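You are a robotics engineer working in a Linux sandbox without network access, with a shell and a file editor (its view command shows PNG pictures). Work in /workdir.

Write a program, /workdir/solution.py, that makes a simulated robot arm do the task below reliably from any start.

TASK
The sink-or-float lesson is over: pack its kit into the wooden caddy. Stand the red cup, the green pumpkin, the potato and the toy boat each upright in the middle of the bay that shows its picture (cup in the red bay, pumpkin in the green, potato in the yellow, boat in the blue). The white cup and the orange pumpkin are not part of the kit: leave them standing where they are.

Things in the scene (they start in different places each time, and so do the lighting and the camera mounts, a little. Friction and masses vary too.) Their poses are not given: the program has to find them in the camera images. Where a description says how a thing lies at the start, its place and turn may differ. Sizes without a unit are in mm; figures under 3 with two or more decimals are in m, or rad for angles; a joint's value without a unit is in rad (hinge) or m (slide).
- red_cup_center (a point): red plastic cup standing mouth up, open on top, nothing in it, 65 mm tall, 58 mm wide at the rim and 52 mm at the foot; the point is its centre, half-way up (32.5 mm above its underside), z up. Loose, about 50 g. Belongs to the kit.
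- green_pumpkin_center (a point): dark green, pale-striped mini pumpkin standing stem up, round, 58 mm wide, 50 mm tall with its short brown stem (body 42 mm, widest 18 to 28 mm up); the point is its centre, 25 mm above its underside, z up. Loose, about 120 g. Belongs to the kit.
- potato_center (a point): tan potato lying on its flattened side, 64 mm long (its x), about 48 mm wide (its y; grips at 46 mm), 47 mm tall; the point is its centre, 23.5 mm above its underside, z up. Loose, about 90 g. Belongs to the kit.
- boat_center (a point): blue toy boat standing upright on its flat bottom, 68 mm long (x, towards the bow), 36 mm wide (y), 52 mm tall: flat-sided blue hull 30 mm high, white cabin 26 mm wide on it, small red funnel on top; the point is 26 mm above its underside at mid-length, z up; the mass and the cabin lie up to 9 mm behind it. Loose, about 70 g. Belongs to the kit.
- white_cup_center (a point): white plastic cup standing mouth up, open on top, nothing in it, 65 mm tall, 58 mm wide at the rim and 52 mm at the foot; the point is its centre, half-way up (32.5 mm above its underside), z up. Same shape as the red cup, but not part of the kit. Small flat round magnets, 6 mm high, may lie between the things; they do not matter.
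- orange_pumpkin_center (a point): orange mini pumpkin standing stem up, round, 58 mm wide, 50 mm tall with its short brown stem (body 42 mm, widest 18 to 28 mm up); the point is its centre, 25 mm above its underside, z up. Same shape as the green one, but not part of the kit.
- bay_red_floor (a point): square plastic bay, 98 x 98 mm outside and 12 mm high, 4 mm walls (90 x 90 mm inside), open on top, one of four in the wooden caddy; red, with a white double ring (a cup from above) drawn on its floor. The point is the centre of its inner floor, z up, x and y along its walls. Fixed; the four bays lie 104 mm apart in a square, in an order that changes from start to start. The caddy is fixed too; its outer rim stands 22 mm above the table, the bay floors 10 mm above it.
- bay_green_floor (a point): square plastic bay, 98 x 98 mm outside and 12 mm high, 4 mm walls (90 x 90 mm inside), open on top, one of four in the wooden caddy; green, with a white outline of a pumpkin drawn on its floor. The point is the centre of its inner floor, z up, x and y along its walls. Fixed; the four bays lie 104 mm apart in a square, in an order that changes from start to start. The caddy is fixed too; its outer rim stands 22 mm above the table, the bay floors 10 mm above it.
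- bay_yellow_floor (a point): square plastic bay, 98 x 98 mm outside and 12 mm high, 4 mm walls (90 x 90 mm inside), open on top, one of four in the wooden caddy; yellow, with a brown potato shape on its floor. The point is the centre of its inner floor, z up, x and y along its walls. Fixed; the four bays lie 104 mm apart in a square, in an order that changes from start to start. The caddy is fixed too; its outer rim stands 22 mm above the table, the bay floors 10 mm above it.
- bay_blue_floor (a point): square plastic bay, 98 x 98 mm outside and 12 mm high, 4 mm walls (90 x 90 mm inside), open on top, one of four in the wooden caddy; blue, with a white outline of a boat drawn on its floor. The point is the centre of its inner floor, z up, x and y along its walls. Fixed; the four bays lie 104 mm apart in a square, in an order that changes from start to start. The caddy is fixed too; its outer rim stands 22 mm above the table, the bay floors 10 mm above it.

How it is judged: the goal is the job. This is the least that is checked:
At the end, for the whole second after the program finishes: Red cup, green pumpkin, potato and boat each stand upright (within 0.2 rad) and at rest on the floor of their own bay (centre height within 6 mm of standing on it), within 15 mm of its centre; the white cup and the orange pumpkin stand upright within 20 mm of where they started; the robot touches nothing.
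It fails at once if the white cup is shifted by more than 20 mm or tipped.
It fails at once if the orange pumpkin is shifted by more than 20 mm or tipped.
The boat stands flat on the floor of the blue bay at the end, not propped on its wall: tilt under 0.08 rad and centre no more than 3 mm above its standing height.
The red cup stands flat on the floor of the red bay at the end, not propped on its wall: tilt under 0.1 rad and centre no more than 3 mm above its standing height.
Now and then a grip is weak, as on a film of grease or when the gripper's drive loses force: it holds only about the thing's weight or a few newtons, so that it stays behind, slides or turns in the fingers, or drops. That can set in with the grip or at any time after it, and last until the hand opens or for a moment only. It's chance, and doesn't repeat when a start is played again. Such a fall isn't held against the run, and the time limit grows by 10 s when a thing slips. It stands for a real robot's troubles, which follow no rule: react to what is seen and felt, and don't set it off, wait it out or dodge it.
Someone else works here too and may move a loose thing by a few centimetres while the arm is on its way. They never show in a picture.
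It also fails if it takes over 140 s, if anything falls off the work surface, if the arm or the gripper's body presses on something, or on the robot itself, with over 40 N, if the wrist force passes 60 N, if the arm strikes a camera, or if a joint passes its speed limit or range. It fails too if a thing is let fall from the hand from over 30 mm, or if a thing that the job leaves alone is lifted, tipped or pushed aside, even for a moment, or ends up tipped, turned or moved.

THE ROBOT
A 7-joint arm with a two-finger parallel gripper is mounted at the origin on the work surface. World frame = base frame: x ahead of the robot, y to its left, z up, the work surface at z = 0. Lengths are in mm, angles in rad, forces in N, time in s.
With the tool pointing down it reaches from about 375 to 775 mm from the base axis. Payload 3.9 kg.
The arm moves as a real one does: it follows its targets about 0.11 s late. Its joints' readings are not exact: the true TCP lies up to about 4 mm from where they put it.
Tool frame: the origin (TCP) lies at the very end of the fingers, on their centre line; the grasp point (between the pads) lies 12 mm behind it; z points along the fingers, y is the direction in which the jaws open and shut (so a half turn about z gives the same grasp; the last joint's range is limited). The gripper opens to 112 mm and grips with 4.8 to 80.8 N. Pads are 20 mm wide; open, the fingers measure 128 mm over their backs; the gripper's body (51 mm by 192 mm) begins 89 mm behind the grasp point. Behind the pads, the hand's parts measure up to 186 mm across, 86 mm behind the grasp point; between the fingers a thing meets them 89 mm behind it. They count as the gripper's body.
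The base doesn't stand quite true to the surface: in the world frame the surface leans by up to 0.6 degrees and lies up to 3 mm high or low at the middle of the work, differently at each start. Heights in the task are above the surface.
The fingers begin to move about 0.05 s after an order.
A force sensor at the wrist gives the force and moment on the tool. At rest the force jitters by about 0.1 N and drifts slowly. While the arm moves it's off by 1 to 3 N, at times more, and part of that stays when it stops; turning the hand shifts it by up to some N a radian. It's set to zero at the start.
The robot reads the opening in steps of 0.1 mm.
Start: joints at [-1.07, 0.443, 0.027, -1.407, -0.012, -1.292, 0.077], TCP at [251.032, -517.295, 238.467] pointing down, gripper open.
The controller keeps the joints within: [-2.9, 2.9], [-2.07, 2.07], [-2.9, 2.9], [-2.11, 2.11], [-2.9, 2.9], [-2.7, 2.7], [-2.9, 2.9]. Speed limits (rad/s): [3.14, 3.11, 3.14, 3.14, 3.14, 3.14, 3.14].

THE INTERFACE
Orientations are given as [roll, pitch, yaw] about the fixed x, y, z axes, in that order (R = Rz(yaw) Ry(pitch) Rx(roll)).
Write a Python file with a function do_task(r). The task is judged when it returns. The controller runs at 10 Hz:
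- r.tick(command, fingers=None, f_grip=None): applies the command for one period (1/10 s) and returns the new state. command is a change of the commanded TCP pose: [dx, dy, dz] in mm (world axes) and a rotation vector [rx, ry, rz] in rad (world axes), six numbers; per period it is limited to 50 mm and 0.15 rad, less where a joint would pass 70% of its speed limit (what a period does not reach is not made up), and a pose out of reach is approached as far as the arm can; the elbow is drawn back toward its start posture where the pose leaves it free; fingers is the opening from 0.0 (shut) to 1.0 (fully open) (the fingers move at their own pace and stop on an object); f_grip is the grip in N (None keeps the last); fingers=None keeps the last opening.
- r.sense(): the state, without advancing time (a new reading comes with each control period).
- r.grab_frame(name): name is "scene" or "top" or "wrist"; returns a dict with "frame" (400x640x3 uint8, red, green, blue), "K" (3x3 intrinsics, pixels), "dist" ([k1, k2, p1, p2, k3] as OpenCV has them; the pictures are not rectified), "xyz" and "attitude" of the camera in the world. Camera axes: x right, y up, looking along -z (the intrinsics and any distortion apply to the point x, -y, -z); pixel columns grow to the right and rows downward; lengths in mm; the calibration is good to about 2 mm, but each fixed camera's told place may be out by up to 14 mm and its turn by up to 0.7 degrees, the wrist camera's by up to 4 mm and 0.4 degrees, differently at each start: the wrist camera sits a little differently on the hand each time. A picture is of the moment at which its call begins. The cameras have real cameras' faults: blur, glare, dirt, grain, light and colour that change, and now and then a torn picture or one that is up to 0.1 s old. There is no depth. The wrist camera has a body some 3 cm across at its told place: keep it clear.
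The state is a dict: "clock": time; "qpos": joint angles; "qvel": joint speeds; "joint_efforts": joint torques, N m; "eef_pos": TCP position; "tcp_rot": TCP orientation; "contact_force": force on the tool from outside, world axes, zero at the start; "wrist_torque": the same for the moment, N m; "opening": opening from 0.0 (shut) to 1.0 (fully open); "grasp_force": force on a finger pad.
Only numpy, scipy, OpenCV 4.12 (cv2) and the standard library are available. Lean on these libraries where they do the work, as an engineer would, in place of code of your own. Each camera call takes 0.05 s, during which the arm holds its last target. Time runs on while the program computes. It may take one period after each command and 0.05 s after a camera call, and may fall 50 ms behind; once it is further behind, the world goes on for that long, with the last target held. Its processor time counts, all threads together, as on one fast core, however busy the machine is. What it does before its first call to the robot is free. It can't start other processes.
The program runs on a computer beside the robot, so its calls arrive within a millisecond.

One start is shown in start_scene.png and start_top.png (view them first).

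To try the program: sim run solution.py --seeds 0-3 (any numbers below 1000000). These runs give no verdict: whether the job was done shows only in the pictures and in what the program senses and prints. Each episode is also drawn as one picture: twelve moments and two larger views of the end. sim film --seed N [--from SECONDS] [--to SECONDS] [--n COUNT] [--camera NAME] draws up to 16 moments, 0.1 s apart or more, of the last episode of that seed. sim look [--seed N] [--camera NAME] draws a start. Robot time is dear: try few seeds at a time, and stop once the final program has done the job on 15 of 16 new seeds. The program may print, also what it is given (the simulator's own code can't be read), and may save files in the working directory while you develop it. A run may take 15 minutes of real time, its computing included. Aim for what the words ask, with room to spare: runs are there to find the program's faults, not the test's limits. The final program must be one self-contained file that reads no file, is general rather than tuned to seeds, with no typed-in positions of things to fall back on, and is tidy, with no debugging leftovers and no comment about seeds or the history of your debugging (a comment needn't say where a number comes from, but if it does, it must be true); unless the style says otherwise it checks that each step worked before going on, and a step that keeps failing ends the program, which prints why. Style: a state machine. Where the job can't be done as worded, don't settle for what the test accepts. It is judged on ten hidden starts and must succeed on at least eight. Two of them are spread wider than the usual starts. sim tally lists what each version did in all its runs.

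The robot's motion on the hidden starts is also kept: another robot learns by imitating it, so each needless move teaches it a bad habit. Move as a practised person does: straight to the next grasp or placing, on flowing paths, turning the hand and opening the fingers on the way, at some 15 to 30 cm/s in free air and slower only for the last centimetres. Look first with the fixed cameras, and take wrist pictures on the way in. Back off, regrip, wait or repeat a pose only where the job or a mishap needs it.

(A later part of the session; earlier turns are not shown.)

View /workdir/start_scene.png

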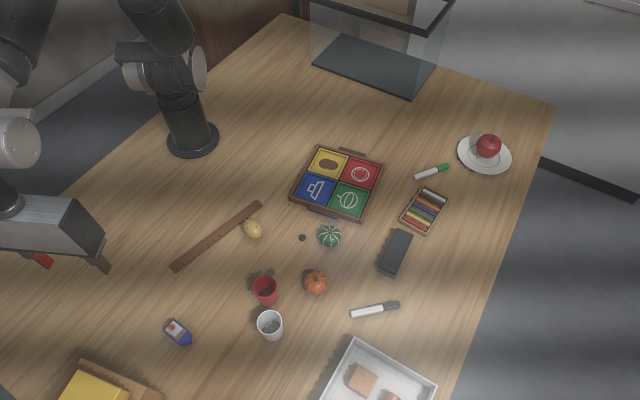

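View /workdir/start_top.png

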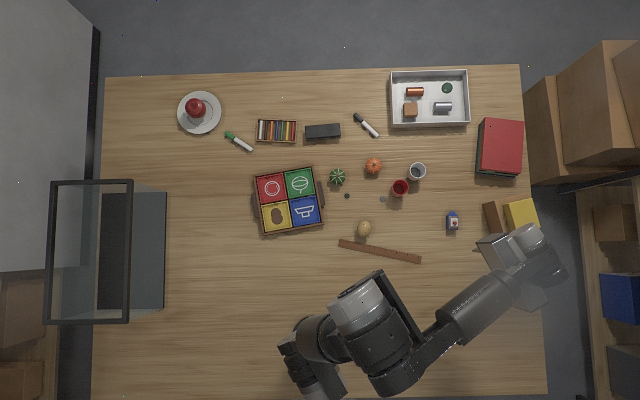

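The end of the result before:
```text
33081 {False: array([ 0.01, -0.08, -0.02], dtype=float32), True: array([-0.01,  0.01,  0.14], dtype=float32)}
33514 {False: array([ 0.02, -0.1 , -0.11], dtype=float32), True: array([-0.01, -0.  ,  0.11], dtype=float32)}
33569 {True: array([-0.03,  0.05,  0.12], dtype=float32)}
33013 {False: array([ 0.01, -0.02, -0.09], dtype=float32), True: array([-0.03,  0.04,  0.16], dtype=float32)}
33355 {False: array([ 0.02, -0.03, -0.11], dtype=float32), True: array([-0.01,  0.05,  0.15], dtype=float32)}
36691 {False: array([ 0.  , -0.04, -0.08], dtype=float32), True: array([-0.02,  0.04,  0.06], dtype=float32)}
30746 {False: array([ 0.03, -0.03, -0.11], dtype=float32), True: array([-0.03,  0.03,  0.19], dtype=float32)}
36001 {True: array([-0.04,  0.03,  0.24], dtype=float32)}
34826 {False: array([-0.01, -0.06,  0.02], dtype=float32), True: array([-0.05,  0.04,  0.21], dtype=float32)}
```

```bash
cd /workdir; cat > solution.py <<'E'
"""Pack the sink-or-float kit into its caddy.

The two fixed cameras give a plan of the table. The wrist camera refines it on the way, by
fitting the known outlines of the things and the bays. A state machine (class Packer) picks,
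carries and sets down one thing after another, and checks each step.
Lengths are in mm, angles in rad, forces in N, times in s.
"""
import itertools
from collections import namedtuple
from dataclasses import dataclass, replace

import cv2
import numpy as np
from scipy.spatial.transform import Rotation

cv2.setNumThreads(1)


# ------------------------------------------------------------------ small helpers

UP = np.array([0.0, 0.0, 1.0])


def ramp(x, low, high):
    """0 at low, 1 at high, clipped outside."""
    return np.clip((x - low) / (high - low), 0, 1)


def wrap(angle, period=2 * np.pi):
    return (angle + period / 2) % period - period / 2


def turn_by(rotation_vector):
    return Rotation.from_rotvec(rotation_vector).as_matrix()


def turn_z(yaw):
    return turn_by(yaw * UP)


def yaw_of(rot):
    return np.arctan2(rot[1, 0], rot[0, 0])


def bearing(xy):
    return np.arctan2(xy[1], xy[0])


def shorten(vector, length):
    return vector * min(1.0, length / (np.linalg.norm(vector) + 1e-9))


def footprint(points):
    return cv2.convexHull(points[:, :2].astype(np.float32))[:, 0]


def sample(image, points):
    """Bilinear samples of an image at (column, row) points; 0 outside it."""
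    flat = np.asarray(points, np.float32).reshape(-1, points.shape[-2], 2)
    return cv2.remap(image, flat, None, cv2.INTER_LINEAR).reshape(points.shape[:-1])


# ------------------------------------------------------------------ shapes

def lathe(profile, stretch=1.0):
    """Points on a body of revolution given as (radius, z) pairs, stretched along x."""
    turn = np.linspace(0, 2 * np.pi, 24, endpoint=False)
    return np.vstack([np.column_stack([stretch * r * np.cos(turn), r * np.sin(turn),
                                       np.full_like(turn, z)]) for r, z in profile])


def prism(corners, *levels):
    return np.array([(x, y, z) for x, y in corners for z in levels], float)


def box(xs, ys, *levels):
    return prism(itertools.product(xs, ys), *levels)


SQUARE = np.array([[-1, -1], [1, -1], [1, 1], [-1, 1]])
BAY_COLOURS = ("green", "red", "yellow", "blue")
BAY_PITCH, BAY_OUTSIDE, BAY_INSIDE, BAY_FLOOR = 104.0, 98.0, 90.0, 10.0
CADDY_RIM, CADDY_SIZE = 22.0, 260.0     # the size takes in the frame and the handles

CUP = lathe([(26, -32.5), (29, 32.5)])
CUP_RIM = lathe([(29, 32.5)])
PUMPKIN = lathe([(17, -25), (25, -17), (29, -7), (29, 3), (24, 12), (14, 17)])
POTATO = lathe([(24 * np.cos(a), 23.5 * np.sin(a)) for a in np.linspace(-1.2, 1.2, 9)], 32 / 24)
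HULL = np.vstack([prism([(-34, -18), (16, -18), (34, 0), (16, 18), (-34, 18)], 4),
                  prism([(-30, -17), (10, -17), (22, 0), (10, 17), (-30, 17)], -26)])
DECK = np.vstack([box((-32, 13), (-16, 16), 4), box((-23, 5), (-13, 13), 17)])


@dataclass(frozen=True, eq=False)
class Kind:
    name: str
    colour: str                 # colour class of its body
    shape: np.ndarray           # points that span that body, about the thing's centre
    size: tuple                 # length, width, height
    bay: str = ""               # colour of its bay; empty if it is not part of the kit
    in_bay: tuple = ()          # (colour class, points) that show against its own bay
    mark: tuple = ()            # (colour class, point) that tells it from its look-alikes
    tip_height: float = 14.0    # of the fingertips over its underside, when it is gripped
    grip_x: float = 0.0         # where along its length it is gripped
    topples: bool = False       # it can come to rest on its side

    @property
    def is_round(self):
        return self.size[0] == self.size[1]


BOAT = Kind("boat", "blue", HULL, (68, 36, 52), "blue", ("foreign", DECK), ("red", (-12.5, 0, 25)),
            tip_height=12, grip_x=-6, topples=True)
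KINDS = (   # the easiest to tell come first: each one found is ruled out for the rest
    Kind("red cup", "red", CUP, (57, 57, 65), "red", ("rim", CUP_RIM), tip_height=24, topples=True),
    Kind("green pumpkin", "green", PUMPKIN, (58, 58, 50), "green", ("foreign", PUMPKIN)),
    BOAT,
    Kind("orange pumpkin", "orange", PUMPKIN, (58, 58, 50)),
    Kind("white cup", "white", CUP, (57, 57, 65)),
    Kind("potato", "tan", POTATO, (64, 46, 47), "yellow", ("foreign", POTATO),
         ("pale tan", (0, 0, 20)), tip_height=13),
)


@dataclass(eq=False)
class Thing:
    kind: Kind
    xy: np.ndarray
    yaw: float
    roll: float = 0.0               # a quarter turn about its length if it lies on its side
    floor: float = 0.0              # height of what it rests on
    sightings: int = 0              # wrist pictures in a row that agree on its place
    plan_error: np.ndarray = None   # its first wrist sighting less its place on the plan
    packed: bool = False
    tries: int = 0

    @property
    def rot(self):
        return Rotation.from_euler("xz", [self.roll, self.yaw]).as_matrix()

    @property
    def top(self):
        return self.floor + self.kind.size[1 if self.roll else 2]

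    @property
    def centre(self):
        return np.append(self.xy, (self.floor + self.top) / 2)

    def points(self, own=None):
        """Points given in its own frame (by default its shape), in the world."""
        return self.centre + np.asarray(self.kind.shape if own is None else own) @ self.rot.T


@dataclass
class Caddy:
    xy: np.ndarray
    yaw: float
    order: tuple                # bay colours, in the order of SQUARE's corners
    score: float
    sightings: int = 0

    def square(self, centre, size):
        return centre + SQUARE * size / 2 @ turn_z(self.yaw)[:2, :2].T

    def bay(self, colour):
        return self.square(self.xy, BAY_PITCH)[self.order.index(colour)]

    def covers(self, xy, size=CADDY_SIZE, centre=None):
        offset = xy - (self.xy if centre is None else centre)
        return np.abs(offset @ turn_z(self.yaw)[:2, :2]).max(-1) < size / 2

    def floor_at(self, xy):
        return BAY_FLOOR if self.covers(xy, 2 * BAY_PITCH + 20) else 0.0


# ------------------------------------------------------------------ cameras and colours

class View:
    """One picture with its camera model."""

    def __init__(self, shot):
        self.image, self.K, self.dist = shot["frame"], shot["K"], shot["dist"]
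        self.place = np.asarray(shot["xyz"], float)
        self.rot = Rotation.from_euler("xyz", shot["attitude"]).as_matrix() * [1, -1, -1]

    def project(self, points):
        local = (np.reshape(points, (-1, 3)) - self.place) @ self.rot
        local[:, 2] = np.maximum(local[:, 2], 10.0)
        if np.any(self.dist):
            pixels = cv2.projectPoints(local, np.zeros(3), np.zeros(3), self.K, self.dist)[0]
        else:
            pixels = (local / local[:, 2:]) @ self.K[:2].T
        return pixels.reshape(np.shape(points)[:-1] + (2,))


def against_table(image, usable, reach):
    """Redness, yellowness and brightness (log ratios), less those of the bare table nearby."""
    logs = cv2.log(cv2.GaussianBlur(image.astype(np.float32), (0, 0), 0.8) + 8)
    colour = cv2.transform(logs, np.array([[1, -1, 0], [0, 1, -1], [1 / 3, 1 / 3, 1 / 3]]))
    small, usable = colour[::4, ::4], usable[::4, ::4] > 0
    table = np.median(small[usable], axis=0)
    bare = usable & np.all(np.abs(small - table) < [0.12, 0.17, 0.7], axis=-1)
    bare = bare.astype(np.float32)[..., None]
    weight = cv2.GaussianBlur(bare, (0, 0), reach / 4)[..., None]
    local = cv2.GaussianBlur((small - table) * bare, (0, 0), reach / 4) / (weight + 0.02)
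    return colour - cv2.resize(local + table, image.shape[1::-1])


# How much a pixel looks like each class, from its redness a, yellowness b and brightness v.
COLOUR_CLASSES = {
    "red": lambda a, b, v: ramp(a - b, 0.2, 0.5) * ramp(b, 0.08, -0.02),
    "green": lambda a, b, v: (ramp(-a, 0.03, 0.18) * ramp(b - a, 0.06, 0.16)
                              * ramp(b - 0.35 * a, -0.06, 0.04) * ramp(a + b, 0.15, 0)),
    "blue": lambda a, b, v: ramp(-b, 0.25, 0.5) * ramp(-a, 0.03, 0.15),
    "yellow": lambda a, b, v: (ramp(b - a, 0.12, 0.35) * ramp(a, 0.12, 0.02)
                               * ramp(a + b, -0.1, 0.05)),
    "tan": lambda a, b, v: (ramp(b - a, 0.02, 0.12) * ramp(a, -0.18, -0.1)
                            * ramp(b, 0, 0.05) * ramp(b, 0.5, 0.35)),
    "tan edge": lambda a, b, v: np.clip((b - a) / 0.11, -1.5, 1.5),
    "pale tan": lambda a, b, v: ramp(b - a + 0.4 * np.maximum(v, -0.1), -0.04, 0.02),
    "orange": lambda a, b, v: ramp(a + b, 0.12, 0.25) * ramp(b, -0.04, 0.03) * ramp(a, 0.05, 0.12),
    "white": lambda a, b, v: ramp(-a - b, 0.1, 0.22) * ramp(-b, 0.03, 0.1),
    "other": lambda a, b, v: ramp(np.hypot(a, b), 0.09, 0.18),
}


def likeness(colour, name):
    return COLOUR_CLASSES[name](*cv2.split(colour))


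# ------------------------------------------------------------------ the plan, from the fixed cameras

CELL = 3.0
PLAN = np.stack(np.meshgrid(np.arange(210, 880, CELL), np.arange(-620, 560, CELL)), -1)


def to_cells(xy):
    return (np.asarray(xy) - PLAN[0, 0]) / CELL


def distance_from(xy):
    return np.hypot(PLAN[..., 0] - xy[0], PLAN[..., 1] - xy[1])


def peak(plan_map):
    return PLAN[np.unravel_index(plan_map.argmax(), plan_map.shape)]


def ring(inner, outer):
    n = int(outer / CELL)
    radius = np.hypot(*np.mgrid[-n:n + 1, -n:n + 1]) * CELL
    return ((radius >= inner) & (radius <= outer)).astype(np.uint8)


def ring_mean(plan_map, inner, outer):
    kernel = ring(inner, outer).astype(np.float32)
    return cv2.filter2D(plan_map, -1, kernel / kernel.sum())


def plan_colours(views, shift=(0, 0)):
    """The mean of some pictures from one fixed camera, laid flat on the plan."""
    coarse = cv2.resize(PLAN, None, fx=0.25, fy=0.25) + shift
    pixels = views[0].project(np.dstack([coarse, np.full(coarse.shape[:2], CADDY_RIM)]))
    pixels = cv2.resize(pixels.astype(np.float32), PLAN.shape[1::-1])
    image = np.mean([view.image for view in views], axis=0, dtype=np.float32)
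    flat = cv2.remap(image, pixels, None, cv2.INTER_LINEAR, borderMode=cv2.BORDER_REPLICATE)
    return against_table(flat, np.ones(flat.shape[:2]), 20)


def find_caddy(colour):
    """The best square of four bay colours, tried around the greenest patches of the plan."""
    maps = {name: ring_mean(likeness(colour, name), 20, 48).clip(0) for name in BAY_COLOURS}
    yaws = np.arange(0, 2 * np.pi, 0.04)
    spokes = (SQUARE - SQUARE[0]) * BAY_PITCH / 2
    spokes = np.einsum("yij,cj->cyi", turn_z(yaws[:, None])[:, :2, :2], spokes)
    green, found = maps["green"].copy(), []
    for _ in range(3):
        places = peak(green) + spokes
        green[distance_from(peak(green)) < 70] = 0
        votes = {name: np.sqrt(sample(maps[name], to_cells(places))) for name in BAY_COLOURS}
        for rest in itertools.permutations(BAY_COLOURS[1:]):
            order = ("green",) + rest
            score = np.mean([votes[name][i] for i, name in enumerate(order)], axis=0)
            best = score.argmax()
            found.append(Caddy(places[:, best].mean(0), yaws[best], order, score[best]))
    return max(found, key=lambda caddy: caddy.score)


def fuse(colours, measure):
    """A measure of colour, averaged over the top and the scene camera."""
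    return 0.6 * measure(colours[0]) + 0.4 * measure(colours[1])


def find_on_plan(kind, colours, free):
    """Place, yaw and score of the lone patch on the free table that looks most like a kind."""
    body = "white" if kind is BOAT else kind.colour     # from above the boat is mostly cabin
    mask = fuse(colours, lambda c: likeness(c, body)) * free
    top_mask = likeness(colours[0], body) * free
    score = ring_mean(mask, 15, 28) if kind.is_round else ring_mean(mask, 0, 26)
    around = ring_mean(fuse(colours, lambda c: likeness(c, "other")) * free, 42, 58)
    runs_on = cv2.dilate(cv2.blur(top_mask, (7, 7)), ring(46, 50))
    score *= ramp(around, 0.6, 0.15) * (1 - 0.8 * ramp(runs_on, 0.4, 0.9))
    if kind is BOAT:
        blueness = fuse(colours, lambda c: cv2.blur(-c[..., 1], (2, 2))) * free
        score *= ramp(cv2.dilate(blueness, ring(0, 30)), 0.22, 0.42)
    if kind.colour == "white":
        score *= ramp(ring_mean(fuse(colours, lambda c: c[..., 2]), 20, 30), -0.7, -0.2)
    score *= ramp(distance_from((0, 0)), 300, 330) * ramp(distance_from((0, 0)), 840, 770)
    moments = cv2.moments(top_mask * (distance_from(peak(score)) < 40) + 1e-9)
    xy = PLAN[0, 0] + CELL * np.array([moments["m10"], moments["m01"]]) / moments["m00"]
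    yaw = np.arctan2(2 * moments["mu11"], moments["mu20"] - moments["mu02"]) / 2
    return (xy if np.linalg.norm(xy - peak(score)) < 20 else peak(score)), yaw, score.max()


def find_clutter(colours, free):
    """Outlines of what else lies on the table, leaving out specks such as the magnets."""
    mask = (fuse(colours, lambda c: likeness(c, "other")) > 0.5) & free
    mask = cv2.morphologyEx(mask.astype(np.uint8), cv2.MORPH_OPEN, np.ones((3, 3)))
    contours = cv2.findContours(mask, cv2.RETR_EXTERNAL, cv2.CHAIN_APPROX_SIMPLE)[0]
    return [PLAN[0, 0] + CELL * c[:, 0] for c in contours if cv2.contourArea(c) * CELL ** 2 > 500]


# ------------------------------------------------------------------ outline fits in wrist pictures

HAND_ROW = 280                  # the gripper's body hides the wrist picture from this row down
BLADE = box((-11, 11), (0, 7), 0, -58)
KNUCKLE = np.vstack([box((-12, 12), (0, 20), -56), box((-16, 16), (0, 45), -98)])
SLIDE = np.eye(6)[:2]
SLIDE_AND_SPIN = np.vstack([SLIDE, [0, 0, 0, 0, 0, 0.03]])


def shifts_within(radius, step):
    axis = np.arange(-(radius // step), radius // step + 1) * step
    shifts = box(axis, axis, 0)
    return shifts[np.linalg.norm(shifts, axis=1) <= radius]


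class WristView(View):
    """A wrist picture with the hand masked out."""

    def __init__(self, shot, tcp, tool, opening):
        super().__init__(shot)
        self.tcp, self.tool = tcp, tool
        self.usable = np.ones((HAND_ROW, self.image.shape[1]), np.float32)
        for part, side in itertools.product((BLADE, KNUCKLE), (1, -1)):
            self.hide(tcp + (part + [0, opening / 2, 0]) * [1, side, 1] @ tool.T)
        self.colour = against_table(self.image[:HAND_ROW], self.usable, 40)
        self.maps = {}

    def hide(self, points):
        hull = cv2.convexHull(self.project(points).clip(-2000, 2000).astype(np.int32))
        cv2.fillConvexPoly(self.usable, hull, 0)
        cv2.polylines(self.usable, [hull], True, 0, 6)

    def map(self, name):
        if name not in self.maps:
            self.maps[name] = likeness(self.colour, name)
        return self.maps[name]

    def add_caddy_maps(self, caddy):
        """The classes that show in a bay: foreign to all bay colours, and the cup's bright rim."""
        a, b, v = cv2.split(self.colour)
        foreign = np.ones_like(a)
        for name in BAY_COLOURS:
            edge = self.outline(prism(caddy.square(caddy.bay(name), BAY_INSIDE - 6), BAY_FLOOR + 4))
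            pixels = self.project(edge[0])
            pixels = pixels[sample(self.usable * self.map(name), pixels) > 0.4]
            if len(pixels) > 3:
                bay_a, bay_b = np.median(sample(a, pixels)), np.median(sample(b, pixels))
                unlike = np.hypot(a - bay_a, b - bay_b) / np.hypot(bay_a, bay_b)
                foreign = np.minimum(foreign, ramp(unlike, 0.2, 0.5))
        self.maps["foreign"] = cv2.morphologyEx(foreign, cv2.MORPH_OPEN, np.ones((7, 7)))
        ridge = cv2.morphologyEx(v + (2 * a + b) / 3, cv2.MORPH_TOPHAT, np.ones((7, 7)))
        self.maps["rim"] = cv2.dilate(ramp(ridge, 0.04, 0.2) * ramp(a, 0.05, 0.2), np.ones((3, 3)))

    def texture(self, point, size):
        """The fine detail of the picture around a point given in the tool frame."""
        centre = tuple(self.project(self.tcp + self.tool @ point))
        grey = cv2.log(cv2.cvtColor(self.image, cv2.COLOR_RGB2GRAY).astype(np.float32) + 8)
        detail = cv2.GaussianBlur(grey, (0, 0), 1) - cv2.GaussianBlur(grey, (0, 0), 4)
        return cv2.getRectSubPix(detail, size, centre)

    def outline(self, points, count=40):
        """Evenly spaced points on a convex body's silhouette, and its normals in the picture."""
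        pixels = self.project(points)
        corners = cv2.convexHull(pixels.astype(np.float32), returnPoints=False)[:, 0]
        corners = np.append(corners, corners[0])
        sides = np.diff(pixels[corners], axis=0)
        lengths = np.linalg.norm(sides, axis=1) + 1e-9
        run = np.append(0, np.cumsum(lengths))
        stations = (np.arange(count) + 0.5) / count * run[-1]
        side = np.searchsorted(run, stations) - 1
        rim = np.column_stack([np.interp(stations, run, axis) for axis in points[corners].T])
        return rim, sides[side, ::-1] * [1, -1] / lengths[side, None]

    def share_in_sight(self, points):
        return sample(self.usable, self.project(self.outline(points)[0])).mean()

    def search(self, name, points, shifts):
        """The shift at which a colour best fills a body's silhouette and ends there; its score."""
        rim, normals = self.outline(points, 24)
        pixels = self.project(rim + shifts[:, None])
        inside = np.maximum(*(sample(self.map(name), pixels - k * normals) for k in (2, 6)))
        outside = sample(self.map(name), pixels + 6 * normals)
        score = ((inside - outside) * sample(self.usable, pixels)).mean(1)
        return shifts[score.argmax()], score.max()

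    def edges(self, name, rim, normals, reach):
        """Along each normal: how far out the colour ends, how sharply, and if that is in sight."""
        steps = np.arange(-reach - 2, reach + 3.0)
        pixels = self.project(rim)[:, None] + steps[:, None] * normals[:, None]
        usable = sample(self.usable, pixels) > 0.99
        if name == "tan":       # too like the table for a threshold, most of all in shade
            profile = sample(self.map("tan edge"), pixels)
        else:                   # fill in stripes and pictures inside the outline
            profile = sample(self.map(name), pixels) * usable
            profile = np.maximum.accumulate(profile[:, ::-1], axis=1)[:, ::-1]
        drop = (profile[:, :-4] - profile[:, 4:]).clip(0) * usable[:, :-4] * usable[:, 4:]
        weight = drop ** 4 + 1e-9
        offset = weight @ steps[2:-2] / weight.sum(1)
        return offset, drop.max(1), usable[:, reach - 1:reach + 6].all(1)

    def fit(self, parts, centre, motions, reaches=(7, 4, 3)):
        """Move rigid parts, given as (colour, points), until their silhouettes match the picture.

        motions are the allowed rows of (shift, turn about centre). Returns the shift in x and y,
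        the change of yaw, and the quality: how much of the outline in sight lies on an edge.
        """
        shift, turn = np.zeros(3), np.eye(3)
        for reach in reaches:
            rows = []
            for name, points in parts:
                rim, normals = self.outline((points - centre) @ turn.T + centre + shift)
                moves = motions[:, None, :3] + np.cross(motions[:, None, 3:], rim - centre - shift)
                slopes = ((self.project(rim + moves) - self.project(rim)) * normals).sum(-1)
                rows.append((slopes.T, *self.edges(name, rim, normals, reach)))
            slopes, offset, strength, seen = (np.concatenate(column) for column in zip(*rows))
            slopes = np.column_stack([slopes, np.ones(len(slopes))])    # colours bleed outward
            damping = np.diag([0.05] * len(motions) + [1.0])
            miss = np.zeros_like(offset)
            for _ in range(4):
                weighted = slopes.T * ramp(strength, 0.1, 0.5) * seen / (1 + (miss / 1.2) ** 2)
                step = np.linalg.solve(weighted @ slopes + damping, weighted @ offset)
                miss = offset - slopes @ step
            move = step[:-1] @ motions
            shift, turn = shift + move[:3], turn_by(move[3:]) @ turn
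        on_edge = seen * (strength > 0.2) * ramp(np.abs(miss), 2.8, 0.8)
        return shift[:2], yaw_of(turn), on_edge.sum() / max(seen.sum(), 20)

    def shows_mark(self, thing):
        name, point = thing.kind.mark
        return sample(self.map(name), self.project(thing.points([point]) + shifts_within(4, 2))).mean()

    def locate(self, guess, poses, shifts, look, use_mark=False):
        """The best match of a thing among some (yaw, roll) poses and shifts, and its quality."""
        name, own = look
        tries = []
        for yaw, roll in poses:
            trial = replace(guess, yaw=yaw, roll=roll)
            shift, score = self.search(name, trial.points(own), shifts)
            tries.append((score, replace(trial, xy=trial.xy + shift[:2])))
        fits = []
        for _, trial in sorted(tries, key=lambda entry: -entry[0])[:8 if use_mark else 3]:
            motions = SLIDE if trial.kind.is_round and not trial.roll else SLIDE_AND_SPIN
            shift, spin, quality = self.fit([(name, trial.points(own))], trial.centre, motions)
            trial = replace(trial, xy=trial.xy + shift, yaw=trial.yaw + spin)
            if use_mark and trial.kind.mark:
                quality *= 0.4 + 0.6 * ramp(self.shows_mark(trial), 0.1, 0.5)
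            fits.append((trial, quality))
        return max(fits, key=lambda entry: entry[1])


# ------------------------------------------------------------------ what is where

GOOD_FIT, FAIR_FIT = 0.6, 0.45
CLUTTER_HEIGHT = 65.0           # not measured, so taken to be as tall as a cup
SIDE_MARGIN, TOP_MARGIN = 9.0, 11.0
ALL_YAWS = np.arange(12) * np.pi / 6


class World:
    """The caddy, the things and the clutter, as last seen."""

    def __init__(self, top_views, scene_views):
        top = plan_colours(top_views)
        self.caddy = find_caddy(top)
        other = find_caddy(plan_colours(scene_views))
        agree = np.linalg.norm(other.xy - self.caddy.xy) < 70
        if agree and other.order != self.caddy.order and other.score > self.caddy.score:
            self.caddy = replace(other, xy=self.caddy.xy)
        colours = top, plan_colours(scene_views, other.xy - self.caddy.xy if agree else (0, 0))
        self.unseen = [] if self.caddy.score > 0.5 else ["caddy"]
        free = ~self.caddy.covers(PLAN, CADDY_SIZE - 24)
        self.things = []
        for kind in KINDS:
            xy, yaw, score = find_on_plan(kind, colours, free)
            if score > 0.2:
                self.things.append(Thing(kind, xy, yaw))
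                free &= distance_from(xy) > 42
            elif kind.bay:
                self.unseen.append(kind.name)
        self.clutter = find_clutter(colours, free & ~self.caddy.covers(PLAN))
        self.plan_error = np.zeros(2)

    def looks(self, view, kind, xy, reach=0.0):
        """The (colour class, points) by which a kind may show within reach of a place."""
        if not self.caddy.covers(xy, CADDY_SIZE + 2 * reach) or not kind.bay:
            return [(kind.colour, kind.shape)]
        if "rim" not in view.maps:
            view.add_caddy_maps(self.caddy)
        return [(kind.colour, kind.shape), kind.in_bay]

    def see_thing(self, view, thing, radius):
        """Update a standing thing from a wrist picture; True if it was found within radius."""
        kind, on_caddy = thing.kind, thing.floor > 0
        if view.share_in_sight(thing.points()) < 0.7:
            return False
        turns = [0] if kind.is_round or thing.sightings else ALL_YAWS[:12 if kind is BOAT else 6]
        poses = [(thing.yaw + turn, 0.0) for turn in turns]
        looks = self.looks(view, kind, thing.xy) if on_caddy else [(kind.colour, kind.shape)]
        shifts = shifts_within(10 if on_caddy else radius, 5)
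        found, quality = max((view.locate(thing, poses, shifts, look, on_caddy) for look in looks),
                             key=lambda entry: entry[1])
        if quality < (FAIR_FIT if thing.tries > 1 else GOOD_FIT):
            thing.sightings = 0
            return False
        moved, turned = found.xy - thing.xy, wrap(found.yaw - thing.yaw)
        agrees = thing.sightings and np.linalg.norm(moved) < 5 and abs(turned) < 0.25
        gain = 0.6 if agrees else 1.0
        thing.xy, thing.yaw = thing.xy + gain * moved, thing.yaw + gain * turned
        thing.sightings = thing.sightings + 1 if agrees else 1
        if thing.plan_error is None:
            thing.plan_error = self.plan_error + moved
            self.correct_plan()
        return True

    def correct_plan(self):
        """Shift all that only the fixed cameras have seen by their error as known so far."""
        error = np.median([t.plan_error for t in self.things if t.plan_error is not None], axis=0)
        for thing in self.things:
            if thing.plan_error is None:
                thing.xy = thing.xy + error - self.plan_error
        if not self.caddy.sightings:
            self.caddy.xy = self.caddy.xy + error - self.plan_error
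        self.plan_error = error

    def search_thing(self, view, thing, radius):
        """Look far around for a thing that may rest any way up; its pose and the fit's quality."""
        kind, fits = thing.kind, [(thing, 0.0)]
        shifts = shifts_within(radius, 6)
        places = thing.xy + shifts[:, :2]
        vacant = np.all([np.linalg.norm(places - other.xy, axis=1) > 35
                         for other in self.things if other is not thing], axis=0)
        in_own_bay = self.caddy.covers(places, BAY_INSIDE - 30, self.caddy.bay(kind.bay))
        regions = vacant & ~in_own_bay, vacant & self.caddy.covers(places, 2 * BAY_PITCH - 20)
        for look, region in zip(self.looks(view, kind, thing.xy, radius), regions):
            if not region.any():
                continue
            poses = [(yaw, 0.0) for yaw in ([0.0] if kind.is_round else ALL_YAWS)]
            trials = [replace(thing, yaw=yaw, roll=0.0) for yaw, _ in poses[:6:2]]
            shift, _ = max((view.search(look[0], t.points(look[1]), shifts[region]) for t in trials),
                           key=lambda entry: entry[1])
            xy = thing.xy + shift[:2]
            guess = replace(thing, xy=xy, floor=self.caddy.floor_at(xy))
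            fits.append(view.locate(guess, poses, shifts_within(20, 4), look, True))
            if kind.topples and look[1] is kind.shape:
                rolls = [np.pi / 2] if kind.is_round else [np.pi / 2, -np.pi / 2]
                lying, quality = view.locate(guess, itertools.product(ALL_YAWS, rolls),
                                             shifts_within(20, 4), look, True)
                fits.append((lying, quality - 0.1))     # in doubt, it stands
        return max(fits, key=lambda entry: entry[1])

    def see_caddy(self, view):
        """Update the caddy from the parts of it that the packed things leave in sight."""
        caddy = self.caddy
        for thing in self.things:
            if thing.packed:
                view.hide(thing.points())
        parts = [(name, prism(caddy.square(caddy.bay(name), BAY_OUTSIDE), CADDY_RIM - 1))
                 for name in BAY_COLOURS]
        shift, spin, quality = view.fit(parts, np.append(caddy.xy, 0), SLIDE_AND_SPIN,
                                        (6, 3) if caddy.sightings > 1 else (24, 14, 8, 4, 3))
        if quality > FAIR_FIT + 0.1 * (caddy.sightings < 2):
            agrees = caddy.sightings and np.linalg.norm(shift) < 4
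            if agrees or caddy.sightings < 3:
                gain = 0.5 if agrees else 1.0
                caddy.xy, caddy.yaw = caddy.xy + gain * shift, caddy.yaw + gain * spin
            caddy.sightings = min(caddy.sightings + 1, 4) if agrees else max(caddy.sightings - 1, 1)

    def heights(self, without, margin=SIDE_MARGIN):
        """A plan of how high everything but one thing stands, each outline grown by a margin."""
        caddy = self.caddy
        blocks = [(caddy.square(caddy.xy, CADDY_SIZE), CADDY_RIM)]
        blocks += [(caddy.square(caddy.bay(name), BAY_INSIDE), BAY_FLOOR) for name in BAY_COLOURS]
        blocks += [(footprint(thing.points()), thing.top)
                   for thing in sorted(self.things, key=lambda t: t.top) if thing is not without]
        blocks += [(corners + self.plan_error, CLUTTER_HEIGHT) for corners in self.clutter]
        plan = np.zeros(PLAN.shape[:2], np.float32)
        for corners, height in blocks:
            cv2.fillPoly(plan, [to_cells(corners).round().astype(np.int32)], float(height))
        return cv2.dilate(plan, ring(0, margin))


# ------------------------------------------------------------------ the arm

PERIOD = 0.1
SPEED, ACCELERATION = 300.0, 900.0          # across the table
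LIFT_SPEED, LIFT_ACCELERATION = 240.0, 1000.0
TURN_SPEED, TURN_LEVER = 1.15, 180.0        # a turn counts as a path at this radius
WRIST_RANGE = 2.1                           # of the hand's yaw about the line from the base
ALIGNED = 6.0
FULL_OPENING, GRIP_FORCE = 112.0, 14.0


def hand_down(yaw):
    return turn_z(yaw) @ np.diag([1.0, -1.0, -1.0])


def finger_points(opening):
    """The fingertips' outer edges in the tool frame."""
    return box((-10, 0, 10), (-opening / 2 - 7, opening / 2 + 7), 0)


def braking_speed(distance, deceleration):
    """The speed from which whole periods of braking end within a distance."""
    step = deceleration * PERIOD
    return min(np.sqrt(step ** 2 / 4 + 2 * deceleration * distance) - step / 2, distance / PERIOD)


class Arm:
    """Keeps the commanded pose and moves it smoothly, one period at a time."""

    def __init__(self, robot):
        self.robot, self.state = robot, robot.sense()
        self.pos, self.rot = self.tcp.copy(), self.tool
        self.velocity = np.zeros(5)         # x, y, and the turn as a path at TURN_LEVER
        self.climb = 0.0
        self.jaws = FULL_OPENING
        self.trail = [self.pos] * 3
        self.forces = [self.state["contact_force"][2]]

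    @property
    def tcp(self):
        return np.asarray(self.state["eef_pos"], float)

    @property
    def tool(self):
        return Rotation.from_euler("xyz", self.state["tcp_rot"]).as_matrix()

    @property
    def opening(self):
        return self.state["opening"] * FULL_OPENING

    @property
    def push(self):
        """How much harder the tool is pushed up now than it has been of late."""
        return self.forces[-1] - np.median(self.forces[-9:])

    def look(self):
        self.state = self.robot.sense()
        return WristView(self.robot.grab_frame("wrist"), self.tcp, self.tool, self.opening)

    def step(self, velocity=(0, 0, 0, 0, 0), climb=0.0):
        self.velocity, self.climb = np.array(velocity, float), climb
        shift = np.append(self.velocity[:2], climb) * PERIOD
        turn = self.velocity[2:] / TURN_LEVER * PERIOD
        self.pos, self.rot = self.pos + shift, turn_by(turn) @ self.rot
        self.state = self.robot.tick([*shift, *turn], fingers=min(self.jaws / FULL_OPENING, 1.0),
                                     f_grip=GRIP_FORCE)
        self.forces.append(self.state["contact_force"][2])
        self.trail = self.trail[1:] + [self.pos]
        # What the controller could not reach is lost, so follow the arm if it is far off the trail.
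        behind = self.tcp - self.trail[1]
        excess = behind - shorten(behind, 6 + 0.7 * np.linalg.norm(self.trail[2] - self.trail[0]))
        self.pos, self.trail = self.pos + excess, [point + excess for point in self.trail]

    def brake(self, climb=0.0):
        """One period of stopping sideways while going over to a given vertical speed."""
        limit = 1.3 * LIFT_ACCELERATION * PERIOD
        self.step(self.velocity - shorten(self.velocity, 1.3 * ACCELERATION * PERIOD),
                  np.clip(climb, self.climb - limit, max(self.climb, 0) + limit))

    def stopping_place(self):
        speed = np.linalg.norm(self.velocity)
        return self.pos[:2] + self.velocity[:2] * max(speed / (2.6 * ACCELERATION) - PERIOD / 2, 0)

    def rise(self, height):
        """One period straight up; True once the hand rests at that height or above."""
        self.brake(min(LIFT_SPEED, braking_speed(max(height - self.pos[2], 0), 600)))
        return self.pos[2] > height - 1 and not self.velocity.any()

    def fly(self, goal, rot, heights, underside, funnel, cleared=True, landing=60.0):
        """One period of a flowing move to a pose; returns how far the pose still is.

        The points of underside (tool frame) stay clear of the plan of heights. The funnel is
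        (gate, slope, arch): the TCP comes in on that slope, from at most arch above the height
        gate, and sinks below gate only when lined up and cleared. It arrives at the speed landing.
        """
        gate, slope, arch = funnel
        turn = Rotation.from_matrix(rot @ self.rot.T).as_rotvec()
        way = np.append(goal[:2] - self.pos[:2], turn * TURN_LEVER)
        length = np.linalg.norm(way)
        misalignment = np.linalg.norm(way * [1, 1, 0.25, 0.25, 0.25])

        # The height needed, and the height wished for, along the rest of the way.
        share = np.linspace(0, 1, int(length / 8) + 2)
        points = underside @ (turn_by(share[:, None] * turn) @ self.rot).transpose(0, 2, 1)
        places = self.pos[:2] + share[:, None, None] * way[:2] + points[..., :2]
        below = sample(heights, to_cells(places))
        need = np.where(below > 0, below + TOP_MARGIN - points[..., 2], 0).max(1)
        left = (1 - share) * misalignment
        need = np.where(left < ALIGNED, goal[2] if cleared else gate, np.maximum(need, gate))
        wish = np.maximum(need, np.where(left < ALIGNED, 0, gate + np.minimum(slope * left, arch)))

        # Across: no faster than lets the hand climb over what lies ahead.
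        z = self.pos[2]
        speed = min(SPEED, braking_speed(length, 0.7 * ACCELERATION),
                    TURN_SPEED * length / (np.linalg.norm(turn) + 1e-9))
        rise = need - z - max(self.climb, 0) * PERIOD / 2 - 2
        if np.any(rise > 0):
            time_to_climb = rise[rise > 0] / (0.7 * LIFT_SPEED) + PERIOD
            speed = min(speed, np.min(share[rise > 0] * length / time_to_climb))
        change = way * speed / (length + 1e-9) - self.velocity
        velocity = self.velocity + shorten(change, ACCELERATION * PERIOD)

        # Up or down: climb to the highest point ahead, then glide down over the rest.
        if wish.max() > z + 0.5 and (need.max() > z or self.climb >= 0):
            climb = min(LIFT_SPEED, braking_speed(wish.max() - z, 600))
        else:
            time_left = np.sqrt(2 * length / ACCELERATION) + length / SPEED / 2
            times = np.maximum(time_left * (1 - np.sqrt(1 - share)), PERIOD)
            glide = np.min((z - wish).clip(0) / times)
            flare = landing + braking_speed(max(z - wish[-1] - 8, 0), 300)
            climb = -min(0.8 * LIFT_SPEED, glide, flare)
        limit = LIFT_ACCELERATION * PERIOD
        self.step(velocity, np.clip(climb, self.climb - limit, max(self.climb, 0) + limit))
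        return np.hypot(misalignment, self.pos[2] - goal[2])


class Load:
    """A thing in the hand, watched for sliding and turning."""

    PATCH_ROWS, SEARCH_ROWS = 34, 16
    SAG_PER_PIXEL = 2.0

    def __init__(self, thing, arm):
        kind = thing.kind
        self.width = arm.opening
        self.centre = arm.rot.T @ (thing.centre - arm.pos) * [1, 0, 1]      # in the tool frame
        self.rot = arm.rot.T @ thing.rot
        self.shape = kind.shape @ self.rot.T + self.centre
        # The patch that is watched lies on top, or on the cup's near rim.
        self.spot = self.centre + ([22, 0, -32] if kind.shape is CUP else [3, 0, -15])
        self.patch_size = int(0.6 * self.width), self.PATCH_ROWS
        self.patch = arm.look().texture(self.spot, self.patch_size)
        self.sag = 0.0              # how far it has slid down
        self.slipped = False

    def has_moved(self, view):
        """Match the patch; True if it shows in another place, None if it does not show."""
        columns, rows = self.patch_size
        area = view.texture(self.spot, (columns + 12, rows + 2 * self.SEARCH_ROWS))
        _, match, _, (column, row) = cv2.minMaxLoc(
            cv2.matchTemplate(area, self.patch, cv2.TM_CCOEFF_NORMED))
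        if match < 0.55:
            return None
        if np.hypot(column - 6, row - self.SEARCH_ROWS) > 4.5:
            self.sag = max(self.sag, (self.SEARCH_ROWS - row) * self.SAG_PER_PIXEL)
            return True
        self.patch = 0.6 * self.patch + 0.4 * area[row:row + rows, column:column + columns]
        return False

    def underside(self):
        """Points under the load and the fingertips, in the tool frame."""
        return np.vstack([finger_points(self.width),
                          prism(footprint(self.shape)[::2], self.shape[:, 2].max() + self.sag),
                          prism(footprint(self.shape)[1::2], self.shape[:, 2].max() + self.sag)])


# ------------------------------------------------------------------ the job

JAW_PLAY = 26.0                 # the jaws open this much wider than the thing they go around
RELEASE_PLAY = 10.0
TOUCH_FORCE, BUMP_FORCE, TOUCH_SPEED = 4.0, 10.0, 20.0
TOUCH_RANGE = 8.0               # a floor may be this much higher or lower than expected
CENTRED = 8.0
LOOKOUTS = ((110, 130), (110, 130), (150, 220), (220, 300), (130, 130))     # TCP height, radius
PICK_LEAN, PLACE_LEAN = 0.35, 0.87      # of the hand, when it stands up a thing that has toppled
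MAX_TRIES = 6

Grip = namedtuple("Grip", "cost spin width play along lift")


class GiveUp(Exception):
    """A step cannot be done; the message says why."""


class Packer:
    """The state machine. Each state is a method that returns the next one, or None at the end.

    survey > choose > approach > grip > carry > set_down > release > choose ... > withdraw
    A slip leads to put_down or find, a doubtful placing to find, a toppled thing to stand_up.
    """

    def __init__(self, robot):
        self.robot, self.arm = robot, Arm(robot)
        self.world = None
        self.thing = None           # the one being packed
        self.width = 0.0            # at which the jaws should stop on it
        self.load = None
        self.leaving = None         # the thing that the fingers are still drawing away from
        self.felt_floor = False     # the last thing set down met the floor where it should
        self.to_check = []          # packed things that a fall may have disturbed

    def run(self):
        state = self.survey
        while state:
            state = state()

    def report(self, text):
        print(f"{self.arm.state['clock']:5.1f} s  {text}")

    @staticmethod
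    def periods(seconds, what):
        """Counts off the periods of a step, and gives up if the step outlasts them."""
        yield from range(int(seconds / PERIOD))
        raise GiveUp(f"{what} took too long")

    # ---- planning

    def twist(self, yaw, xy):
        """How far the hand is turned from the line through the base and a place."""
        return wrap(yaw - bearing(xy))

    def grips(self, thing):
        """The ways to take a standing thing, each with its cost in turning and want of room."""
        kind, (length, width, _) = thing.kind, thing.kind.size
        heights = self.world.heights(thing, 0)
        now = self.twist(yaw_of(self.arm.rot), self.arm.pos)
        if kind.is_round:
            ways = [(0, yaw_of(self.arm.rot) + turn - thing.yaw, width, 0)
                    for turn in np.arange(32) * np.pi / 16]
        else:
            ways = [(0, 0, width, kind.grip_x), (0, np.pi, width, kind.grip_x),
                    (5, np.pi / 2, length, 0), (5, -np.pi / 2, length, 0)]
        for lift in (0, 7):
            low = heights < thing.floor + kind.tip_height + lift - 3
            room = CELL * cv2.distanceTransform(low.astype(np.uint8), cv2.DIST_L2, 3)
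            for (cost, spin, span, along), play in itertools.product(ways, (JAW_PLAY, JAW_PLAY - 10)):
                grip = Grip(cost + 0.3 * lift + 1.5 * (play < JAW_PLAY), spin, span, play, along, lift)
                yaw = thing.yaw + spin
                twist = self.twist(yaw, thing.xy)
                if abs(twist) < WRIST_RANGE:
                    point, rot = self.grip_pose(thing, grip)
                    tips = point + finger_points(span + play) @ rot.T
                    gap = sample(room, to_cells(tips[:, :2])).min()
                    turning = abs(twist + wrap(bearing(thing.xy) - bearing(self.arm.pos)) - now)
                    straining = abs(twist) + abs(self.twist(yaw, self.world.caddy.bay(kind.bay)))
                    crowding = (max(22 - gap, 0) / 9) ** 2 + 5 * (gap < 3)
                    yield grip._replace(cost=grip.cost + turning + 0.3 * straining + crowding)

    @staticmethod
    def grip_pose(thing, grip):
        point = thing.points([grip.along, 0, 0])
        point[2] = thing.floor + thing.kind.tip_height + grip.lift
        return point, hand_down(thing.yaw + grip.spin)

    def placing_rot(self):
        """The hand at the bay: the least turn that suits the wrist and squares the boat."""
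        bay = self.world.caddy.bay(self.thing.kind.bay)
        twist = self.twist(yaw_of(self.arm.rot), bay)
        if self.thing.kind is not BOAT:
            return hand_down(bearing(bay) + np.clip(twist, -0.8 * WRIST_RANGE, 0.8 * WRIST_RANGE))
        square = self.twist(self.world.caddy.yaw + np.arange(4) * np.pi / 2, bay)
        square = square[np.abs(square) < WRIST_RANGE]
        return hand_down(bearing(bay) + square[np.abs(square - twist).argmin()])

    def standing_place(self, xy, rot):
        """The TCP position at which the load, as it was gripped, stands at a place."""
        centre = np.append(xy, self.world.caddy.floor_at(xy) + self.thing.kind.size[2] / 2)
        return centre - rot @ self.load.centre

    def is_well_placed(self, thing):
        caddy, bay = self.world.caddy, self.world.caddy.bay(thing.kind.bay)
        return (not thing.roll and np.linalg.norm(thing.xy - bay) < CENTRED
                and caddy.covers(thing.points()[:, :2], BAY_INSIDE - 2, bay).all())

    # ---- steps that several states share

    def watch_table(self):
        """Update the things in the wrist camera's sight, first the one the hand is going for."""
        view = self.arm.look()
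        if self.thing:
            self.world.see_thing(view, self.thing, 60)
        for thing in self.world.things:
            near = np.linalg.norm(thing.xy - view.place[:2]) < 0.9 * view.place[2]
            if near and not thing.packed and thing is not self.thing:
                self.world.see_thing(view, thing, 45)

    def count_try(self):
        self.thing.tries += 1
        if self.thing.tries > MAX_TRIES:
            raise GiveUp(f"the {self.thing.kind.name} is still not packed after {MAX_TRIES} tries")

    def move(self, goal, rot, gate, underside, landing=60.0):
        """Fly to a pose; False if the hand bumps into something on the way down."""
        heights = self.world.heights(self.thing)
        for _ in self.periods(10, f"moving the hand at the {self.thing.kind.name}"):
            if self.arm.fly(goal, rot, heights, underside, (gate, 0, 0), landing=landing) < 2:
                return True
            if self.arm.push > BUMP_FORCE and self.arm.climb < 0:
                return False

    def close_jaws(self):
        """Close the jaws; True if they stop at the expected width."""
        arm = self.arm
        arm.jaws = 0.0
        for _ in range(15):
            before = arm.opening
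            arm.step()
            stopped = before - arm.opening < 1.5 and arm.state["grasp_force"] > 0
            if stopped or arm.opening < self.width - 10:
                return abs(arm.opening - self.width) < 10
        return False

    def sink(self, expected, sag=0.0):
        """Lower the load until it is pushed back; True if that came near the expected height."""
        arm = self.arm
        while arm.push < TOUCH_FORCE and arm.pos[2] > expected - 1.5 * TOUCH_RANGE and arm.opening > 5:
            gap = max(arm.pos[2] - expected - sag - TOUCH_RANGE - 2, 0)
            arm.brake(-min(TOUCH_SPEED + braking_speed(gap, 300), 0.6 * LIFT_SPEED))
        return arm.push >= TOUCH_FORCE and arm.tcp[2] < expected + TOUCH_RANGE + 2

    def open_jaws(self, opening):
        """Stop pressing down and let go; the thing is noted as standing where it was held."""
        arm, thing = self.arm, self.thing
        arm.jaws = min(opening, FULL_OPENING)
        arm.step(climb=max(arm.tcp[2] - arm.pos[2], 0) / PERIOD)
        for _ in self.periods(3, "opening the jaws"):
            if arm.opening > arm.jaws - 4 or arm.state["grasp_force"] > GRIP_FORCE:
                break
            arm.step()
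        thing.xy = (arm.pos + arm.rot @ self.load.centre)[:2]
        thing.yaw, thing.roll = yaw_of(arm.rot @ self.load.rot), 0.0
        thing.floor = self.world.caddy.floor_at(thing.xy)

    # ---- states

    def survey(self):
        """Find the caddy and the things with the fixed cameras."""
        for _ in range(MAX_TRIES):
            top, scene = ([View(self.robot.grab_frame(name)) for _ in range(2)]
                          for name in ("top", "scene"))
            self.world = World(top, scene)
            if not self.world.unseen:
                self.watch_table()
                return self.choose
        raise GiveUp("the fixed cameras do not show the " + " or the ".join(self.world.unseen))

    def choose(self):
        """Take next the thing that is near and easy to get at."""
        self.load = None
        if self.to_check:
            self.thing, self.felt_floor = self.to_check.pop(), True
            return self.find
        waiting = [t for t in self.world.things if t.kind.bay and not t.packed]
        if not waiting:
            return self.withdraw
        self.thing = min(waiting, key=lambda t: (np.linalg.norm(t.xy - self.arm.pos[:2]) / 100
                                                 + min(self.grips(t)).cost))
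        return self.approach

    def approach(self):
        """Fly to the thing and down around it, steering by the wrist camera."""
        arm, thing, name = self.arm, self.thing, self.thing.kind.name
        self.count_try()
        self.felt_floor = False
        thing.sightings, planned_for, unseen = min(thing.sightings, 1), None, 0
        for period in self.periods(15, f"reaching the {name}"):
            above = arm.pos[2] > thing.top
            if planned_for is None or above and (np.linalg.norm(thing.xy - planned_for.xy) > 10
                                                 or abs(wrap(thing.yaw - planned_for.yaw)) > 0.3):
                grip, planned_for = min(self.grips(thing)), replace(thing)
            if self.leaving is None or arm.tcp[2] > self.leaving.top:
                arm.jaws, self.leaving = grip.width + grip.play, None
            goal, rot = self.grip_pose(thing, grip)
            sure = thing.sightings > 1 or not above or (thing.floor > 0 and unseen > 2)
            left = arm.fly(goal, rot, self.world.heights(thing),
                           finger_points(max(arm.opening, arm.jaws)),
                           (thing.top + TOP_MARGIN, 0.6, 65), sure and arm.opening > arm.jaws - 6)
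            if arm.push > BUMP_FORCE and arm.climb < 0:
                self.report(f"the fingers touched something near the {name}")
                arm.step(climb=(arm.tcp[2] + 2 - arm.pos[2]) / PERIOD)
                if arm.pos[2] > goal[2] + 10:
                    return self.find
                left = 0
            if left < 2:
                self.width = grip.width
                return self.grip
            distance = np.linalg.norm(goal[:2] - arm.pos[:2])
            if distance < 220 and arm.pos[2] > goal[2] + 12 and (period % 2 or not sure):
                self.watch_table()
                unseen = 0 if thing.sightings > 1 or distance > 20 else unseen + 1
                if unseen > 6 and not thing.floor:
                    self.report(f"the {name} does not show where it was")
                    return self.find

    def grip(self):
        """Close the jaws, and check that they stop at the thing's width."""
        if not self.close_jaws():
            self.report(f"missed the {self.thing.kind.name}: jaws at {self.arm.opening:.0f} mm")
            self.arm.jaws = self.width + JAW_PLAY
            return self.find
        self.load = Load(self.thing, self.arm)
        return self.carry

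    def carry(self):
        """Lift the thing over whatever is in the way, to just above the floor of its bay."""
        arm, load, world, kind = self.arm, self.load, self.world, self.thing.kind
        rot, lifted_from = self.placing_rot(), arm.pos[:2]
        heights, unsure = world.heights(self.thing), 0
        for period in self.periods(15, f"carrying the {kind.name}"):
            goal = self.standing_place(world.caddy.bay(kind.bay), rot) + (TOUCH_RANGE + load.sag) * UP
            gate = goal[2] - TOUCH_RANGE + CADDY_RIM - BAY_FLOOR + TOP_MARGIN
            left = arm.fly(goal, rot, heights, load.underside(), (gate, 0.25, 12),
                           world.caddy.sightings > 1, 2 * TOUCH_SPEED)
            if arm.opening < load.width - 6 and not self.still_holds():
                return self.lost
            if left < 2 or (left < 30 and arm.push > BUMP_FORCE):
                return self.set_down
            slipping = arm.state["grasp_force"] < GRIP_FORCE / 2 or abs(arm.opening - load.width) > 4
            if period % 2:
                view = arm.look()
                slipping = load.has_moved(view) or slipping
                if np.linalg.norm(world.caddy.xy - arm.pos[:2]) < 260:
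                    view.hide(view.tcp + load.shape @ view.tool.T)
                    world.see_caddy(view)
                    heights = world.heights(self.thing)
                unsure += left < 40 and world.caddy.sightings < 2
                if unsure > 12:
                    raise GiveUp("the wrist camera does not show the caddy")
            if slipping and not load.slipped:
                self.report(f"the grip on the {kind.name} is failing")
                load.slipped = True
            if load.slipped:
                stop = arm.stopping_place()
                below = sample(heights, to_cells(stop + (load.underside() @ arm.rot.T)[:, :2]))
                if np.linalg.norm(stop - lifted_from) < 4 or not below.any():
                    return self.put_down

    def still_holds(self):
        """The jaws are closing: stop, and see whether they catch on a narrower part."""
        arm, load = self.arm, self.load
        for _ in range(10):
            before = arm.opening
            arm.brake()
            if before - arm.opening < 1 or arm.opening < 5:
                break
        load.width, load.sag, load.slipped = arm.opening, 25.0, True
        return arm.opening > 5

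    def set_down(self):
        """Sink slowly until the bay's floor pushes back."""
        bay = self.world.caddy.bay(self.thing.kind.bay)
        self.felt_floor = self.sink(self.standing_place(bay, self.arm.rot)[2], self.load.sag)
        return self.release

    def release(self):
        """Let go. If all went smoothly and the thing stays as it was held, it is packed."""
        thing, load = self.thing, self.load
        self.open_jaws(max(load.width, self.width) + RELEASE_PLAY)
        self.leaving = thing
        stayed = load.has_moved(self.arm.look()) is False
        if self.felt_floor and stayed and not load.slipped and self.is_well_placed(thing):
            return self.packed
        return self.find

    def packed(self):
        self.thing.packed = True
        self.report(f"the {self.thing.kind.name} stands in the {self.thing.kind.bay} bay")
        return self.choose

    def put_down(self):
        """Stand a slipping thing on what is below it, and open the jaws for a new grip."""
        arm, thing = self.arm, self.thing
        self.sink(self.standing_place(arm.stopping_place(), arm.rot)[2], self.load.sag)
        if arm.opening < 5:
            return self.lost
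        self.open_jaws(self.width + JAW_PLAY)
        thing.sightings = 1
        in_sight = self.world.see_thing(arm.look(), thing, 15)
        return self.approach if in_sight else self.find

    def lost(self):
        """Note where the thing fell, and which packed things it may have hit."""
        thing, self.felt_floor = self.thing, False
        self.report(f"the {thing.kind.name} has slipped from the fingers")
        thing.xy = self.arm.tcp[:2]
        self.to_check += [t for t in self.world.things if t.packed and t not in self.to_check
                          and np.linalg.norm(t.xy - thing.xy) < 100]
        return self.find

    def find(self):
        """Look at the thing from above, and go on according to how and where it rests."""
        arm, thing, world = self.arm, self.thing, self.world
        self.load, over = None, thing.xy
        for _ in self.periods(5, "raising the hand"):
            if self.leaving is None or arm.tcp[2] > self.leaving.top:
                arm.jaws, self.leaving = max(arm.jaws, thing.kind.size[0] + JAW_PLAY), None
            if arm.pos[2] > 80 and self.leaving is None:
                break
            arm.rise(LOOKOUTS[0][0])
        twist = np.clip(self.twist(yaw_of(arm.rot), over), -WRIST_RANGE, WRIST_RANGE)
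        rot, last = hand_down(bearing(over) + twist), None
        for height, radius in LOOKOUTS:
            self.move(np.append(over, height), rot, height, finger_points(arm.jaws), LIFT_SPEED)
            for _ in range(3):
                if not last or arm.opening < arm.jaws - 5:
                    arm.step()
            for _ in range(2):
                view = arm.look()
                found, quality = world.search_thing(view, thing, radius)
                if quality < FAIR_FIT:
                    break
                at_rest = last and last.roll == found.roll and np.linalg.norm(last.xy - found.xy) < 5
                last, over = found, found.xy
                needs_close_look = found.roll or found.floor or quality < GOOD_FIT
                if needs_close_look and np.linalg.norm(over - arm.pos[:2]) > 30:
                    break
                if at_rest:
                    return self.act_on(found)
                arm.step()
        if self.felt_floor and self.is_well_placed(thing):
            self.report(f"the {thing.kind.name} is hard to see in its bay, but was felt to stand")
            return self.packed
        raise GiveUp(f"the {thing.kind.name} cannot be found")

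    def act_on(self, found):
        """Take over the pose in which the thing was found, and name the state that it calls for."""
        thing = self.thing
        thing.xy, thing.yaw, thing.roll, thing.floor = found.xy, found.yaw, found.roll, found.floor
        thing.sightings, thing.packed = 1, False
        if self.is_well_placed(thing):
            return self.packed
        return self.stand_up if thing.roll else self.approach

    def stand_up(self):
        """Take a toppled thing with the hand leaning to its top, and tip it back onto its foot."""
        arm, thing = self.arm, self.thing
        self.report(f"the {thing.kind.name} lies on its side")
        self.count_try()
        top_way = thing.rot[:, 2]
        hinge = np.cross(top_way, UP)
        yaw = min((bearing(top_way), bearing(-top_way)), key=lambda a: abs(self.twist(a, thing.xy)))
        rot = turn_by(-PICK_LEAN * hinge) @ hand_down(yaw)
        goal = thing.points([0, 0, -8 if thing.kind is BOAT else 6]) + 12 * rot[:, 2]
        goal[2] = max(goal[2], thing.floor + 15)
        self.width = thing.kind.size[0]
        arm.jaws = self.width + JAW_PLAY
        if not (self.move(goal, rot, thing.top + 20, finger_points(arm.jaws)) and self.close_jaws()):
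            arm.jaws = self.width + JAW_PLAY
            return self.find
        self.load = Load(thing, arm)

        # Tip it most of the way, swinging the hand's lean sideways where the arm reaches best.
        tipped = turn_by((PICK_LEAN + PLACE_LEAN) * hinge) @ rot
        swings = [s for s in np.linspace(-1.6, 1.6, 17)
                  if abs(self.twist(yaw + s, thing.xy)) < WRIST_RANGE]
        swing = min(swings, key=lambda s: (abs(s) + 3 * abs(np.cos(
            self.twist(bearing(top_way) + s, thing.xy)))))
        rot = turn_z(swing) @ tipped
        reach_down = -((self.load.shape - self.load.centre) @ rot.T)[:, 2].min()
        goal = np.append(thing.xy, thing.floor + reach_down) - rot @ self.load.centre
        self.move(goal + TOUCH_RANGE * UP, rot, goal[2] + 22, self.load.shape, 2 * TOUCH_SPEED)
        self.sink(goal[2])
        self.open_jaws(self.width + JAW_PLAY)
        self.leaving, self.felt_floor = thing, False
        for climb in (0.3, 0.6, 0.8, 0.8):      # draw the fingers back along themselves
            away = -arm.rot[:, 2] * climb * LIFT_SPEED
            arm.step(np.append(away[:2], np.zeros(3)), away[2])
        return self.find

    def withdraw(self):
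        """Lift the hand clear of the caddy."""
        for _ in self.periods(5, "raising the hand"):
            if self.arm.rise(LOOKOUTS[0][0]):
                break
        self.report("the kit is packed")


def do_task(r):
    try:
        Packer(r).run()
    except GiveUp as reason:
        print(f"Stopped: {reason}.")
E
python3 - <<'E'
s=open('/workdir/build.sh').read()
s=s.replace("cat p1_vision.py p2_task.py > solution.py\n","").replace("held=None if p.held is None else np.array(p.held)","held=None if p.load is None else np.array(p.load.centre)").replace("p.world.caddy_sightings","p.world.caddy.sightings")
s=s.replace("rec.grab_frame('scene'); rec.grab_frame('top')","rec.grab_frame('wrist'); rec.grab_frame('wrist'); rec.grab_frame('scene'); rec.grab_frame('top')")
open('/workdir/build.sh','w').write(s)
E
cat > t16.py <<'E'
from show import *
from solution import *
import time,glob
KEYS=sorted({f[4:9] for f in glob.glob('rec/*')})
KN={k.name:k for k in KINDS}
def wv(l):
    s=l[1]; return WristView(l[3],s['eef_pos'],Rotation.from_euler('xyz',s['tcp_rot']).as_matrix(),s['opening']*112)
def world(log,l=None):
    w=World(*[[View(x[3]) for x in log[:4] if x[0]==n] for n in ('top','scene')])
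    if l:
        c=l[2]; w.caddy=Caddy(*c['caddy'][:3],1,3)
        for t in w.things: t.xy,t.yaw,t.floor,_,t.packed=c['things'][t.kind.name][:5]
    return w
if __name__=='__main__':
  for k in KEYS:
    log=load(k); W=[l for l in log if l[0]=='wrist' and 'things' in l[2]]
    w=world(log,W[-1]); out=[]
    for t in w.things:
        if not t.kind.bay: continue
        v=wv(W[-1])
        if v.share_in_sight(t.points())>.8:
            t0=time.time(); f,q=w.search_thing(v,t,130); out.append('BAY %s %s r%.0f q%.2f %s|'%(t.kind.colour,f.xy-w.caddy.bay(t.kind.bay),f.roll,q,w.caddy.covers(f.points()[:,:2],88,w.caddy.bay(t.kind.bay)).all()))
    print(k,'%.2f'%(time.time()-t0),*out); out=[]
    for t in w.things:
        if not t.kind.bay: continue
        A=[l for l in W if l[2]['thing']==t.kind.name and l[2]['state']=='approach' and l[1]['eef_pos'][2]>65]
        l=A[-1]; w2=world(log,l); t2=[x for x in w2.things if x.kind is t.kind][0]
        f,q=w2.search_thing(wv(l),t2,130); out.append('TAB %s %s %.1f r%.0f q%.2f|'%(t.kind.colour,f.xy-t2.xy,wrap(f.yaw-t2.yaw),f.roll,q))
        # thing absent from its empty bay
        A=[l for l in W if not l[2]['things'][t.kind.name][4] and l[2]['state']=='approach' and l[1]['eef_pos'][2]>70 and np.linalg.norm(l[1]['eef_pos'][:2]-w.caddy.bay(t.kind.bay))<130]
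        if A:
            w2=world(log,A[0]); t2=[x for x in w2.things if x.kind is t.kind][0]; t2.xy=w.caddy.bay(t.kind.bay)
            f,q=w2.search_thing(wv(A[0]),t2,70); out.append('neg q%.2f r%.0f|'%(q,f.roll))
    print('     ',*out)
E
python3 t16.py
```

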